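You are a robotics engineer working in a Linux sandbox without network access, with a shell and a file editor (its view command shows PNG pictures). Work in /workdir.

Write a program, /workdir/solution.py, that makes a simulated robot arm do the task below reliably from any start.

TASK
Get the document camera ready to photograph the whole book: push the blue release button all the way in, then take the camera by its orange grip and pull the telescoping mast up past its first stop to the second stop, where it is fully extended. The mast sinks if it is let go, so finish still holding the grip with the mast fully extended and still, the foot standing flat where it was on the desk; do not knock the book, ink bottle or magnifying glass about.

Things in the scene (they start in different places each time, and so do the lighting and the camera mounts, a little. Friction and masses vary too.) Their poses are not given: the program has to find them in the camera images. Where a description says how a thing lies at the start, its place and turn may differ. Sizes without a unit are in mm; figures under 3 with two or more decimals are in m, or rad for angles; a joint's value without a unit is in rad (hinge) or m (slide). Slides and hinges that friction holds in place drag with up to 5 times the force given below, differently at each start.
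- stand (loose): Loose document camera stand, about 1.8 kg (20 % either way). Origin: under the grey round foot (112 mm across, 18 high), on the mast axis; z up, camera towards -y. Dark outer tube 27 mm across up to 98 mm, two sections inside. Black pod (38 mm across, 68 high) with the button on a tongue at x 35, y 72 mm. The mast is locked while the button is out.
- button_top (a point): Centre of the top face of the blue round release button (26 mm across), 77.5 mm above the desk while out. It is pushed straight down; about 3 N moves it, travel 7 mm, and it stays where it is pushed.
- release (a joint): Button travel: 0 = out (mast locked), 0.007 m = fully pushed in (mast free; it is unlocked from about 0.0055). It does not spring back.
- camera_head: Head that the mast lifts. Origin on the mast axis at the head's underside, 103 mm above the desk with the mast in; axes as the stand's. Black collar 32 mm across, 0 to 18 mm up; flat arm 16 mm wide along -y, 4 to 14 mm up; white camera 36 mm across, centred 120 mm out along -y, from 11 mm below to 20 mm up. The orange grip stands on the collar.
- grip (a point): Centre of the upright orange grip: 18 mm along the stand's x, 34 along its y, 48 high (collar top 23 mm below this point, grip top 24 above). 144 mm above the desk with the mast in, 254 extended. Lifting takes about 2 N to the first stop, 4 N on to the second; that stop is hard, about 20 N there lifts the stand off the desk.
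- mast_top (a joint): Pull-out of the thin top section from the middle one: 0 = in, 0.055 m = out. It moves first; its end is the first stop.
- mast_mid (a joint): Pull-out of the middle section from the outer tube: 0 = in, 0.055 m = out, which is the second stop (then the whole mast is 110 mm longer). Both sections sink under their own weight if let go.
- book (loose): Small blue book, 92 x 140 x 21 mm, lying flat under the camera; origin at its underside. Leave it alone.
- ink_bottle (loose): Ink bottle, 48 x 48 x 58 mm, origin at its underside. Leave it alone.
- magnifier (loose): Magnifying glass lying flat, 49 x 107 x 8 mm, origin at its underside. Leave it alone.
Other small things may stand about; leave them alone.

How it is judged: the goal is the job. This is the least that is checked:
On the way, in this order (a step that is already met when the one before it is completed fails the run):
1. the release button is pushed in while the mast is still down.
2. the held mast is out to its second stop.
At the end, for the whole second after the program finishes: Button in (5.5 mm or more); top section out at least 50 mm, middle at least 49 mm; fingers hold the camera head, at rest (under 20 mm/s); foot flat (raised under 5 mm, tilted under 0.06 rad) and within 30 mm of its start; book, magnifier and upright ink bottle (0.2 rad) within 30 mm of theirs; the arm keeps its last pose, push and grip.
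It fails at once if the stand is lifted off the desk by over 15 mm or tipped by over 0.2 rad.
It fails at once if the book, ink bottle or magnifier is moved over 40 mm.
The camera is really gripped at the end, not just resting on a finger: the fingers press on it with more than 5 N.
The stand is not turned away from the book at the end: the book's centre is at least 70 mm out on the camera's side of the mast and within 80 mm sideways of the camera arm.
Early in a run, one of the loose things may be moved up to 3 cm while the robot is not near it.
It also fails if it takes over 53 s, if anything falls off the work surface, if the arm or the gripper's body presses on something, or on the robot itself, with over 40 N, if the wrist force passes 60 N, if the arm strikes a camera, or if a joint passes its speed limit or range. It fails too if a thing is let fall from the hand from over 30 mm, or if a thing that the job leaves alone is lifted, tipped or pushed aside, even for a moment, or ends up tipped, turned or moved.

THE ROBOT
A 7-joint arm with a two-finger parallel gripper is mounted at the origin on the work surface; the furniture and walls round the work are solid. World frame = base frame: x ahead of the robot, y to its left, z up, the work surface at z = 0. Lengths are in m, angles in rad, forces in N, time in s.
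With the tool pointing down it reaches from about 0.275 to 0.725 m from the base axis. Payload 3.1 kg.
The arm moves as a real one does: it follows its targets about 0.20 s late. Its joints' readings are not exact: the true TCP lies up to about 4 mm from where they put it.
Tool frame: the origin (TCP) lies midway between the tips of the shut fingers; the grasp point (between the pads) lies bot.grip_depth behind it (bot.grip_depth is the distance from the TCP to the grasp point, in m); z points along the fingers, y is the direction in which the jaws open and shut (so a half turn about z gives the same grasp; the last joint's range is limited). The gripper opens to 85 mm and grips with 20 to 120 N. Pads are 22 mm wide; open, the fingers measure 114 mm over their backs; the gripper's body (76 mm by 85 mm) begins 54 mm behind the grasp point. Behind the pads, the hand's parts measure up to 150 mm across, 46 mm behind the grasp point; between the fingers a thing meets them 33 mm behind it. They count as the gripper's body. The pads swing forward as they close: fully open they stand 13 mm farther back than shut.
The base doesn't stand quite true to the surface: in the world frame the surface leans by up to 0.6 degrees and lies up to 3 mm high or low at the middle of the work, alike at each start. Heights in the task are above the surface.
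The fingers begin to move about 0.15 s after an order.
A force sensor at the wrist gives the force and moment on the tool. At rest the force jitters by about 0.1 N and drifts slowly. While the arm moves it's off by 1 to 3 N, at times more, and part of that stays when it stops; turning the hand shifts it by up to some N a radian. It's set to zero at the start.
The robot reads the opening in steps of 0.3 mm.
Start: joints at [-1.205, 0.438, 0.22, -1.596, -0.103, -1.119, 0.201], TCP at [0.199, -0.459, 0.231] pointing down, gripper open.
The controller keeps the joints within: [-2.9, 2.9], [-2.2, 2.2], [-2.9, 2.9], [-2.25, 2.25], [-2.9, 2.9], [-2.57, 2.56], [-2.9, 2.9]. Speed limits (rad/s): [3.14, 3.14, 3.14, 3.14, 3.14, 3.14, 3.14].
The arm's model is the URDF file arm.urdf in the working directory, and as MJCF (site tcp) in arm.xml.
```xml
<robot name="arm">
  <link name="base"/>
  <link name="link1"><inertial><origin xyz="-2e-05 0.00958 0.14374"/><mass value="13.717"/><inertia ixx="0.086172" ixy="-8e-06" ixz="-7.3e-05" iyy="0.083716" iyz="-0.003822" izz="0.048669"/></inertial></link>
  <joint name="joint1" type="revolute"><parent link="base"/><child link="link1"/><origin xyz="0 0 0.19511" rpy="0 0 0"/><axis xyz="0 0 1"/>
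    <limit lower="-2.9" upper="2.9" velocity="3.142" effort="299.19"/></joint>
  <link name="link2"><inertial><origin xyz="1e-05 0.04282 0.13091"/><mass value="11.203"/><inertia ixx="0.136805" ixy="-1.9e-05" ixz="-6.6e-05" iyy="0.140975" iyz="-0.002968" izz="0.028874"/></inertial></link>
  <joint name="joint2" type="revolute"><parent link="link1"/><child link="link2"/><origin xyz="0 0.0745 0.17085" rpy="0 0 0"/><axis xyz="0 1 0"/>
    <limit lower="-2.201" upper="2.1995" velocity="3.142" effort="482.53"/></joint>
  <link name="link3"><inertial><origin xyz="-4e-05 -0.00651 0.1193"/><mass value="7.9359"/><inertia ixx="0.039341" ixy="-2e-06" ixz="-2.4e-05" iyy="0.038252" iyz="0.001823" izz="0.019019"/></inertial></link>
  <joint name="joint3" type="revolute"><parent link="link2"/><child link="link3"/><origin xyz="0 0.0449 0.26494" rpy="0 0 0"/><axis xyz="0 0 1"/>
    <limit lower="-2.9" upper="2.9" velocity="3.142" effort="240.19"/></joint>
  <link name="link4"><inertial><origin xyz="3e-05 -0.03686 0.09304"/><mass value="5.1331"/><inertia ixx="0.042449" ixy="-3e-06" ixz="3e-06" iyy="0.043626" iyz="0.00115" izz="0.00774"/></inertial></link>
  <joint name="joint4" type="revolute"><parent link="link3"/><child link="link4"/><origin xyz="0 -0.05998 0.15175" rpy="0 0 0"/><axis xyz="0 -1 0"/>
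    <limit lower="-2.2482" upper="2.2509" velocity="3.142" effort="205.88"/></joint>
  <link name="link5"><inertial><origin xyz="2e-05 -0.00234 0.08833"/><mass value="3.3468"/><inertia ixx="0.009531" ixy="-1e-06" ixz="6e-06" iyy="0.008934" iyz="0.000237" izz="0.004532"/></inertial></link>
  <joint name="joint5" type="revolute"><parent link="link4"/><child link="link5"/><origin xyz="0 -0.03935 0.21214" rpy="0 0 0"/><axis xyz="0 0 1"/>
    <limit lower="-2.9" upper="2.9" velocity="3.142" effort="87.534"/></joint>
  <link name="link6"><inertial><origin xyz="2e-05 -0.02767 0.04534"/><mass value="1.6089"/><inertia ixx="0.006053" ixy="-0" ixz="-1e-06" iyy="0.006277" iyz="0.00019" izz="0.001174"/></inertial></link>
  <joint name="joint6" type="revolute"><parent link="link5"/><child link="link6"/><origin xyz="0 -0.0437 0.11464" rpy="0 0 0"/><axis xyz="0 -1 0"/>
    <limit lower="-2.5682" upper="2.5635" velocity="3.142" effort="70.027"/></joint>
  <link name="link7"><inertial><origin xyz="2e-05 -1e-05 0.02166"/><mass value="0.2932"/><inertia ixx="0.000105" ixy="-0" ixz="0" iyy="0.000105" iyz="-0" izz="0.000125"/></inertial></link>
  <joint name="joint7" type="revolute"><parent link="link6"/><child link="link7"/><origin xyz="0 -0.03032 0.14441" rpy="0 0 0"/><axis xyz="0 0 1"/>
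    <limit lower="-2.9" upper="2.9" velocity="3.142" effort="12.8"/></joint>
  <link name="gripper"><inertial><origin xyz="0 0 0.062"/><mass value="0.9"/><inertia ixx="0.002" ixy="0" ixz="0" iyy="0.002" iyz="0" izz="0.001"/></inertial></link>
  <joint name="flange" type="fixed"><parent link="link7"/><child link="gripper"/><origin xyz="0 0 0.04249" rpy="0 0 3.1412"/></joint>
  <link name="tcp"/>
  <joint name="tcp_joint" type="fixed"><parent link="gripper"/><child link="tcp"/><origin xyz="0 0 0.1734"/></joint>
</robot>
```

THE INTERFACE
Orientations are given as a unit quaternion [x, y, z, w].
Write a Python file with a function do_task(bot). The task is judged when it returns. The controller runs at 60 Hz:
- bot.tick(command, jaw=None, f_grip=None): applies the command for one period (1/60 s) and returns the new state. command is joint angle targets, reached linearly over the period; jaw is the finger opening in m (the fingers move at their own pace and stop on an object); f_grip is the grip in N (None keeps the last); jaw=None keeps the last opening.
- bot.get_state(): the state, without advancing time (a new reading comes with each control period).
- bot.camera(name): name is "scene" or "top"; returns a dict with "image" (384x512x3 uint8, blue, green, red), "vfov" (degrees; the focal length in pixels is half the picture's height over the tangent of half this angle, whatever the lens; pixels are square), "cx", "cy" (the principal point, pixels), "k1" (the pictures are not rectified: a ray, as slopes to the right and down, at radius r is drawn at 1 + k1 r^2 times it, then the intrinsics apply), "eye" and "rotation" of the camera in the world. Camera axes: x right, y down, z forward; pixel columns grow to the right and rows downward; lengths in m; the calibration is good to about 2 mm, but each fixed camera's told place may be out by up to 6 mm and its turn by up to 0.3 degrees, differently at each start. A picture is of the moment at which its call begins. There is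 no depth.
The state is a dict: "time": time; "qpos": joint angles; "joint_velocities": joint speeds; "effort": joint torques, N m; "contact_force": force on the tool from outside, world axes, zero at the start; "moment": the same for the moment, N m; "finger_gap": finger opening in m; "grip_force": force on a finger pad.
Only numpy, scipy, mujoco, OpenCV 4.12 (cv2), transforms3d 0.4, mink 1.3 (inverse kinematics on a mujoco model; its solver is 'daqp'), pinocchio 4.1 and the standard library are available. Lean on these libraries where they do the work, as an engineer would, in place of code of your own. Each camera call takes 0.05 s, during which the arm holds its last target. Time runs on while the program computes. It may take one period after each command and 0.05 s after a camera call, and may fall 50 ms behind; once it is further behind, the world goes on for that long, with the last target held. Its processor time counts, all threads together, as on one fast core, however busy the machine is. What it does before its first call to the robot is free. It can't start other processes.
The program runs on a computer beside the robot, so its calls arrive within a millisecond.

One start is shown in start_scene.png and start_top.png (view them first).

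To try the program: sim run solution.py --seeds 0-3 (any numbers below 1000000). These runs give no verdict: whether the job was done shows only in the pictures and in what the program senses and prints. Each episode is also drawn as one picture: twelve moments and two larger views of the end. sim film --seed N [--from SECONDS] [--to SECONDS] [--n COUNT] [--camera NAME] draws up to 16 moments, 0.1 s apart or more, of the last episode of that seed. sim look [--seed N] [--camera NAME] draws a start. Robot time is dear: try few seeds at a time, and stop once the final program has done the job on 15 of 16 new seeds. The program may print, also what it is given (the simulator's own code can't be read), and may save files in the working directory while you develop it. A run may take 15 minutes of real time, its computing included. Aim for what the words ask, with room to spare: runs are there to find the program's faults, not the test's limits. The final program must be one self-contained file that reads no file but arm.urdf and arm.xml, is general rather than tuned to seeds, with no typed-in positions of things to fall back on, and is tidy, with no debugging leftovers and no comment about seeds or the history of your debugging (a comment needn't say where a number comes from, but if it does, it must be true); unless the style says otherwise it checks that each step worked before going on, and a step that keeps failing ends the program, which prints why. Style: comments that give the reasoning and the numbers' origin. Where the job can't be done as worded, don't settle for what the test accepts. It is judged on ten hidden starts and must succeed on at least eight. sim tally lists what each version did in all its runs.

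```bash
cd /workdir; ls -la; cat arm.xml; sim --help; nproc
```

View /workdir/start_scene.png

View /workdir/start_top.png

```text
total 620
drwxr-xr-x  3 agent agent   4096 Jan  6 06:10 .
drwxr-xr-x 23 root  root    4096 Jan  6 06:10 ..
-rw-r--r--  1 agent agent   3505 Jan  1  1970 arm.urdf
-rw-r--r--  1 agent agent   2438 Jan  1  1970 arm.xml
drwxr-xr-x  2 agent agent   4096 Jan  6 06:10 pics
-rw-r--r--  1 agent agent 342194 Jan  1  1970 start_scene.png
-rw-r--r--  1 agent agent 269554 Jan  1  1970 start_top.png
<mujoco model="arm">
  <compiler angle="radian" eulerseq="XYZ"/>
  <worldbody>
    <body name="link1" pos="0 0 0.19511" euler="0 0 0">
      <joint name="joint1" axis="0 0 1" range="-2.9 2.9" armature="8.4"/>
      <inertial pos="-2e-05 0.00958 0.14374" mass="13.717" fullinertia="0.086172 0.083716 0.048669 -8e-06 -7.3e-05 -0.003822"/>
      <body name="link2" pos="0 0.0745 0.17085" euler="0 0 0">
        <joint name="joint2" axis="0 1 0" range="-2.201 2.1995" armature="14.5"/>
        <inertial pos="1e-05 0.04282 0.13091" mass="11.203" fullinertia="0.136805 0.140975 0.028874 -1.9e-05 -6.6e-05 -0.002968"/>
        <body name="link3" pos="0 0.0449 0.26494" euler="0 0 0">
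          <joint name="joint3" axis="0 0 1" range="-2.9 2.9" armature="4.78"/>
          <inertial pos="-4e-05 -0.00651 0.1193" mass="7.9359" fullinertia="0.039341 0.038252 0.019019 -2e-06 -2.4e-05 0.001823"/>
          <body name="link4" pos="0 -0.05998 0.15175" euler="0 0 0">
            <joint name="joint4" axis="0 -1 0" range="-2.2482 2.2509" armature="4.61"/>
            <inertial pos="3e-05 -0.03686 0.09304" mass="5.1331" fullinertia="0.042449 0.043626 0.00774 -3e-06 3e-06 0.00115"/>
            <body name="link5" pos="0 -0.03935 0.21214" euler="0 0 0">
              <joint name="joint5" axis="0 0 1" range="-2.9 2.9" armature="0.95"/>
              <inertial pos="2e-05 -0.00234 0.08833" mass="3.3468" fullinertia="0.009531 0.008934 0.004532 -1e-06 6e-06 0.000237"/>
              <body name="link6" pos="0 -0.0437 0.11464" euler="0 0 0">
                <joint name="joint6" axis="0 -1 0" range="-2.5682 2.5635" armature="0.617"/>
                <inertial pos="2e-05 -0.02767 0.04534" mass="1.6089" fullinertia="0.006053 0.006277 0.001174 -0 -1e-06 0.00019"/>
                <body name="link7" pos="0 -0.03032 0.14441" euler="0 0 0">
                  <joint name="joint7" axis="0 0 1" range="-2.9 2.9" armature="0.0614"/>
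                  <inertial pos="2e-05 -1e-05 0.02166" mass="0.2932" fullinertia="0.000105 0.000105 0.000125 -0 0 -0"/>
                  <body name="gripper" pos="0 0 0.04249" euler="0 0 3.1412">
                    <inertial pos="0 0 0.062" mass="0.9" diaginertia="0.002 0.002 0.001"/>
                    <site name="tcp" pos="0 0 0.1734"/>
                  </body>
                </body>
              </body>
            </body>
          </body>
        </body>
      </body>
    </body>
  </worldbody>
</mujoco>usage: sim [-h] {run,look,film,tally} ...

positional arguments:
  {run,look,film,tally}

options:
  -h, --help            show this help message and exit
4
```

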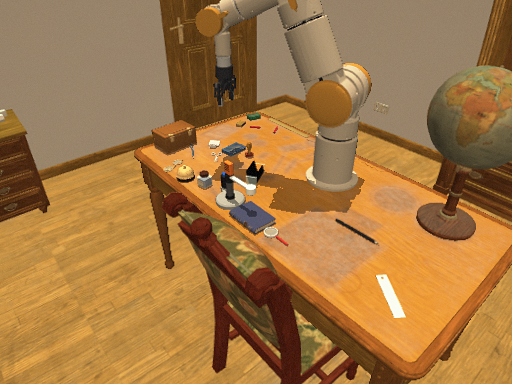

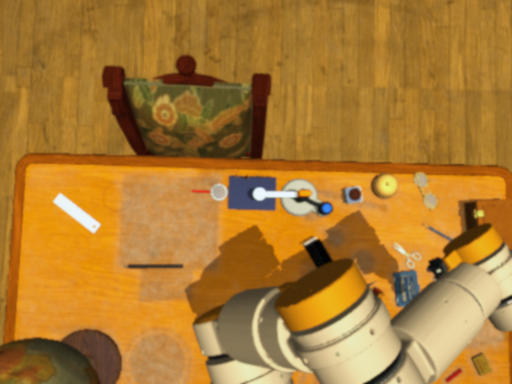

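```bash
cd /workdir; sim run --help; sim look --help; sim film --help; sim tally; ls pics; python -c "
import cv2
for n,b in (('scene',(190,140,300,250)),('top',(210,150,380,260))):
    im=cv2.imread(f'start_{n}.png');print(im.shape)
    cv2.imwrite(f'/tmp/{n}.png',cv2.resize(im[b[1]:b[3],b[0]:b[2]],None,fx=8,fy=8,interpolation=cv2.INTER_CUBIC))
"
```

View /tmp/scene.png

View /tmp/top.png

```text
usage: sim run [-h] [--seeds SEEDS] [--film] program

positional arguments:
  program

options:
  -h, --help     show this help message and exit
  --seeds SEEDS
  --film
usage: sim look [-h] [--seed SEED] [--camera CAMERA]

options:
  -h, --help       show this help message and exit
  --seed SEED
  --camera CAMERA
usage: sim film [-h] [--seed SEED] [--from START] [--to STOP] [--n N]
                [--camera CAMERA]

options:
  -h, --help       show this help message and exit
  --seed SEED
  --from START
  --to STOP
  --n N
  --camera CAMERA
no runs yet
(384, 512, 3)
(384, 512, 3)
```

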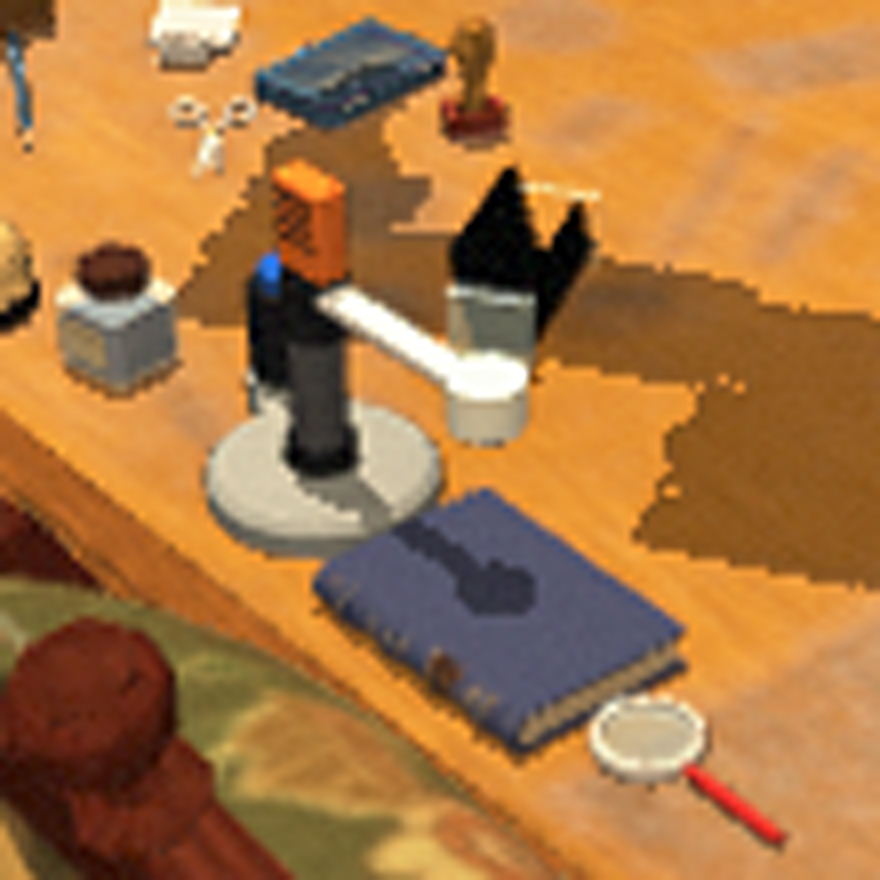

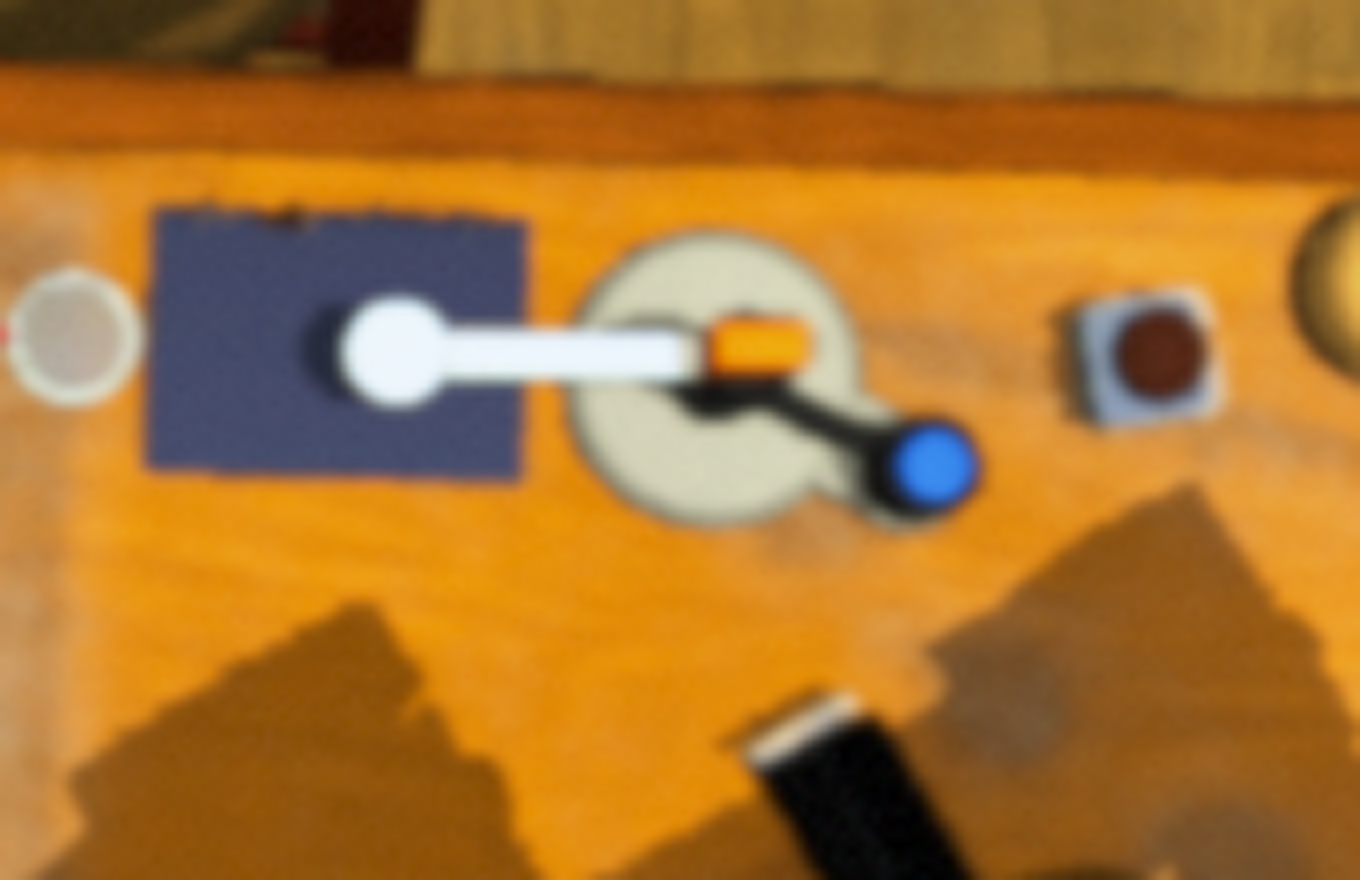

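```bash
cd /workdir; mkdir -p dev; cat > dev/grab.py <<'E'
import pickle, time, numpy as np
def do_task(bot):
    d={n:[bot.camera(n) for _ in range(2)] for n in('scene','top')}
    d['s']=bot.get_state(); d['gd']=bot.grip_depth
    pickle.dump(d,open(f'/workdir/dev/g_{time.time():.3f}.pkl','wb'))
    for n in('scene','top'): print(n,{k:np.round(v,4).tolist() for k,v in d[n][0].items() if k!='image'})
    print(d['s'],d['gd'],[a for a in dir(bot) if a[0]!='_'])
E
time sim run dev/grab.py --seeds 0-7; ls dev pics
```

```text
seed 0: ran (1.5 s)
  peaks (forces smoothed over 0.04 s; joint_speed as a share of its limit): {'wrist_N': 0.23, 'joint_speed': 0.0}
  printed:
    scene {'vfov': 55.1026, 'cx': 255.3514, 'cy': 191.3714, 'k1': -0.0872, 'eye': [1.0778, 0.7861, 0.7676], 'rotation': [0.309, 0.8204, -0.454, -0.1589]}
    top {'vfov': 41.7926, 'cx': 255.9169, 'cy': 191.6, 'k1': 0.0274, 'eye': [0.3282, 0.0254, 1.4755], 'rotation': [0.7074, -0.7054, 0.0319, -0.0297]}
    {'time': 0.2, 'qpos': array([-1.20474774,  0.43792774,  0.22050208, -1.60165821, -0.10172158,
           -1.1193702 ,  0.20129984]), 'joint_velocities': array([-1.50136661e-03,  5.77142145e-04, -1.47672580e-03, -2.02620857e-04,
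            2.71734023e-05, -5.15015424e-04, -1.10804953e-04]), 'effort': array([-3.57193145e-01, -8.81445258e+01, -3.53329503e+00,  2.08889347e+01,
           -1.84633869e+00, -1.34080105e-01, -2.69496218e-03]), 'contact_force': array([-0.60676348, -0.14534742, -0.25520968]), 'moment': array([0.00643888, 0.03571981, 0.01182476]), 'grip_force': 0.0, 'finger_gap': 0.08534} 0.0187 ['MotionError', 'camera', 'get_state', 'grip_depth', 'tick']
seed 1: ran (1.5 s)
  peaks (forces smoothed over 0.04 s; joint_speed as a share of its limit): {'wrist_N': 0.23, 'joint_speed': 0.0}
  printed:
    scene {'vfov': 55.1026, 'cx': 255.3514, 'cy': 191.3714, 'k1': -0.0872, 'eye': [1.094, 0.8045, 0.7703], 'rotation': [0.2948, 0.831, -0.4453, -0.1557]}
    top {'vfov': 41.7926, 'cx': 255.9169, 'cy': 191.6, 'k1': 0.0274, 'eye': [0.328, 0.0147, 1.471], 'rotation': [-0.7, 0.7135, -0.025, 0.02]}
    {'time': 0.2, 'qpos': array([-1.20476873,  0.4379246 ,  0.22051947, -1.60168336, -0.10170761,
           -1.11936999,  0.20131479]), 'joint_velocities': array([-2.44719566e-03, -1.99820119e-05, -1.15210330e-03, -3.89269482e-04,
           -5.15484464e-04, -4.86877293e-05, -5.16967124e-04]), 'effort': array([-3.58963938e-01, -8.81453608e+01, -3.52759056e+00,  2.08923825e+01,
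           -1.85047866e+00, -1.26441181e-01, -4.47720913e-03]), 'contact_force': array([-0.2955328 , -0.0727055 , -0.21212353]), 'moment': array([ 0.00519432,  0.01912431, -0.01555254]), 'grip_force': 0.0, 'finger_gap': 0.08534} 0.0187 ['MotionError', 'camera', 'get_state', 'grip_depth', 'tick']
seed 2: ran (1.5 s)
  peaks (forces smoothed over 0.04 s; joint_speed as a share of its limit): {'wrist_N': 0.23, 'joint_speed': 0.0}
  printed:
    scene {'vfov': 55.1026, 'cx': 255.3514, 'cy': 191.3714, 'k1': -0.0872, 'eye': [1.0732, 0.7858, 0.7762], 'rotation': [0.2918, 0.8315, -0.4452, -0.1588]}
    top {'vfov': 41.7926, 'cx': 255.9169, 'cy': 191.6, 'k1': 0.0274, 'eye': [0.3142, 0.0072, 1.4999], 'rotation': [-0.696, 0.7168, -0.029, 0.0307]}
    {'time': 0.2, 'qpos': array([-1.20475606,  0.43790939,  0.22049896, -1.60165404, -0.10172459,
           -1.11938873,  0.20129007]), 'joint_velocities': array([-1.93586839e-03,  7.36683338e-04,  1.31589740e-04, -7.63154261e-04,
           -7.39163805e-04,  5.85042583e-05, -3.15689146e-04]), 'effort': array([-3.56440334e-01, -8.81532107e+01, -3.52453313e+00,  2.08970268e+01,
           -1.84291838e+00, -1.38154262e-01, -2.58769471e-04]), 'contact_force': array([-0.43597412, -0.4633021 , -0.37463326]), 'moment': array([-0.01968428,  0.00965797, -0.00434415]), 'grip_force': 0.0, 'finger_gap': 0.08534} 0.0187 ['MotionError', 'camera', 'get_state', 'grip_depth', 'tick']
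seed 3: ran (1.5 s)
  peaks (forces smoothed over 0.04 s; joint_speed as a share of its limit): {'wrist_N': 0.23, 'joint_speed': 0.0}
  printed:
    scene {'vfov': 55.1026, 'cx': 255.3514, 'cy': 191.3714, 'k1': -0.0872, 'eye': [1.0827, 0.7975, 0.7805], 'rotation': [0.2926, 0.8291, -0.4468, -0.1653]}
    top {'vfov': 41.7926, 'cx': 255.9169, 'cy': 191.6, 'k1': 0.0274, 'eye': [0.3294, 0.0067, 1.4948], 'rotation': [-0.7022, 0.7111, -0.0247, 0.0255]}
    {'time': 0.2, 'qpos': array([-1.20471711,  0.43792806,  0.22050752, -1.60165076, -0.10171702,
           -1.11935782,  0.20128983]), 'joint_velocities': array([-0.00184636,  0.00042117, -0.00156845, -0.00100532, -0.00038421,
           -0.00160146,  0.00046783]), 'effort': array([-3.55736447e-01, -8.81470050e+01, -3.51771138e+00,  2.08914628e+01,
           -1.85376074e+00, -1.31733363e-01,  1.40978978e-02]), 'contact_force': array([-0.48713037, -0.35246357,  0.02438038]), 'moment': array([-0.00682353,  0.02902297, -0.01430529]), 'grip_force': 0.0, 'finger_gap': 0.08534} 0.0187 ['MotionError', 'camera', 'get_state', 'grip_depth', 'tick']
seed 4: ran (1.5 s)
  peaks (forces smoothed over 0.04 s; joint_speed as a share of its limit): {'wrist_N': 0.23, 'joint_speed': 0.0}
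  printed:
    scene {'vfov': 55.1026, 'cx': 255.3514, 'cy': 191.3714, 'k1': -0.0872, 'eye': [1.0891, 0.8084, 0.792], 'rotation': [0.2885, 0.8332, -0.4453, -0.156]}
    top {'vfov': 41.7926, 'cx': 255.9169, 'cy': 191.6, 'k1': 0.0274, 'eye': [0.3302, 0.0129, 1.4676], 'rotation': [-0.6948, 0.7178, -0.0345, 0.0285]}
    {'time': 0.2, 'qpos': array([-1.20478751,  0.43791272,  0.22053708, -1.60166352, -0.10170105,
           -1.11938722,  0.20129513]), 'joint_velocities': array([-7.75611303e-04, -2.48837027e-04, -8.14661465e-04,  9.78369821e-05,
            1.85775915e-04, -3.03137300e-04, -8.56466691e-04]), 'effort': array([-3.56223349e-01, -8.81470929e+01, -3.53190813e+00,  2.08945042e+01,
           -1.83462421e+00, -1.25203944e-01, -1.52207779e-03]), 'contact_force': array([ 0.13669597, -0.25548166, -0.05330692]), 'moment': array([ 0.00405623,  0.00599063, -0.00882296]), 'grip_force': 0.0, 'finger_gap': 0.08534} 0.0187 ['MotionError', 'camera', 'get_state', 'grip_depth', 'tick']
seed 5: ran (1.5 s)
  peaks (forces smoothed over 0.04 s; joint_speed as a share of its limit): {'wrist_N': 0.23, 'joint_speed': 0.0}
  printed:
    scene {'vfov': 55.1026, 'cx': 255.3514, 'cy': 191.3714, 'k1': -0.0872, 'eye': [1.0847, 0.8138, 0.7689], 'rotation': [0.2921, 0.8252, -0.4586, -0.1529]}
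    top {'vfov': 41.7926, 'cx': 255.9169, 'cy': 191.6, 'k1': 0.0274, 'eye': [0.3045, 0.0131, 1.4976], 'rotation': [-0.6993, 0.7132, -0.0351, 0.032]}
    {'time': 0.2, 'qpos': array([-1.20474288,  0.43793799,  0.22053108, -1.60165816, -0.10172558,
           -1.11935986,  0.20130204]), 'joint_velocities': array([-0.00110748, -0.00053949, -0.00013996,  0.00023801, -0.00132092,
           -0.00031701, -0.00067682]), 'effort': array([-3.63180445e-01, -8.81471365e+01, -3.52716713e+00,  2.08887755e+01,
           -1.85082850e+00, -1.20455187e-01, -4.82580896e-03]), 'contact_force': array([-0.26992444, -0.32438363,  0.37387263]), 'moment': array([ 0.00509468,  0.01502137, -0.00549722]), 'grip_force': 0.0, 'finger_gap': 0.08534} 0.0187 ['MotionError', 'camera', 'get_state', 'grip_depth', 'tick']
seed 6: ran (1.5 s)
  peaks (forces smoothed over 0.04 s; joint_speed as a share of its limit): {'wrist_N': 0.23, 'joint_speed': 0.0}
  printed:
    scene {'vfov': 55.1026, 'cx': 255.3514, 'cy': 191.3714, 'k1': -0.0872, 'eye': [1.0955, 0.814, 0.793], 'rotation': [0.3026, 0.8252, -0.452, -0.1521]}
    top {'vfov': 41.7926, 'cx': 255.9169, 'cy': 191.6, 'k1': 0.0274, 'eye': [0.3123, -0.0056, 1.4985], 'rotation': [0.7149, -0.698, 0.0283, -0.0296]}
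    {'time': 0.2, 'qpos': array([-1.20472819,  0.43790976,  0.22049662, -1.60167332, -0.10171076,
           -1.11934715,  0.20129894]), 'joint_velocities': array([-0.00203408,  0.00049513, -0.0002491 ,  0.00036276,  0.00148543,
           -0.00107615,  0.00085489]), 'effort': array([-3.54172062e-01, -8.81527628e+01, -3.52871735e+00,  2.08903963e+01,
           -1.83615829e+00, -1.26437110e-01,  2.11373480e-03]), 'contact_force': array([-0.42472653, -0.13172027, -0.03432743]), 'moment': array([-0.01257059,  0.03648506,  0.0063347 ]), 'grip_force': 0.0, 'finger_gap': 0.08534} 0.0187 ['MotionError', 'camera', 'get_state', 'grip_depth', 'tick']
seed 7: ran (1.5 s)
  peaks (forces smoothed over 0.04 s; joint_speed as a share of its limit): {'wrist_N': 0.23, 'joint_speed': 0.0}
  printed:
    scene {'vfov': 55.1026, 'cx': 255.3514, 'cy': 191.3714, 'k1': -0.0872, 'eye': [1.0639, 0.7928, 0.7645], 'rotation': [0.2899, 0.8258, -0.4587, -0.1536]}
    top {'vfov': 41.7926, 'cx': 255.9169, 'cy': 191.6, 'k1': 0.0274, 'eye': [0.3293, 0.0236, 1.4677], 'rotation': [-0.7013, 0.7119, -0.0344, 0.0152]}
    {'time': 0.2, 'qpos': array([-1.20475503,  0.43791652,  0.2205235 , -1.60165777, -0.10170776,
           -1.11935686,  0.20129135]), 'joint_velocities': array([-1.93219542e-03, -6.18941263e-05, -1.29117431e-03,  6.69893875e-05,
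           -3.50787408e-04,  9.23608226e-04, -2.39610935e-04]), 'effort': array([-3.60457662e-01, -8.81443085e+01, -3.53208189e+00,  2.08925597e+01,
           -1.84753247e+00, -1.27102536e-01,  2.72729876e-03]), 'contact_force': array([-0.37851469, -0.23537553,  0.11345567]), 'moment': array([0.01203461, 0.0179376 , 0.004257  ]), 'grip_force': 0.0, 'finger_gap': 0.08534} 0.0187 ['MotionError', 'camera', 'get_state', 'grip_depth', 'tick']
8 run
dev:
g_1799215902.892.pkl
g_1799215902.898.pkl
g_1799215902.910.pkl
g_1799215902.934.pkl
g_1799215923.264.pkl
g_1799215923.314.pkl
g_1799215923.398.pkl
g_1799215924.255.pkl
grab.py

pics:

real	0m44.858s
user	0m0.079s
sys	0m0.020s
```

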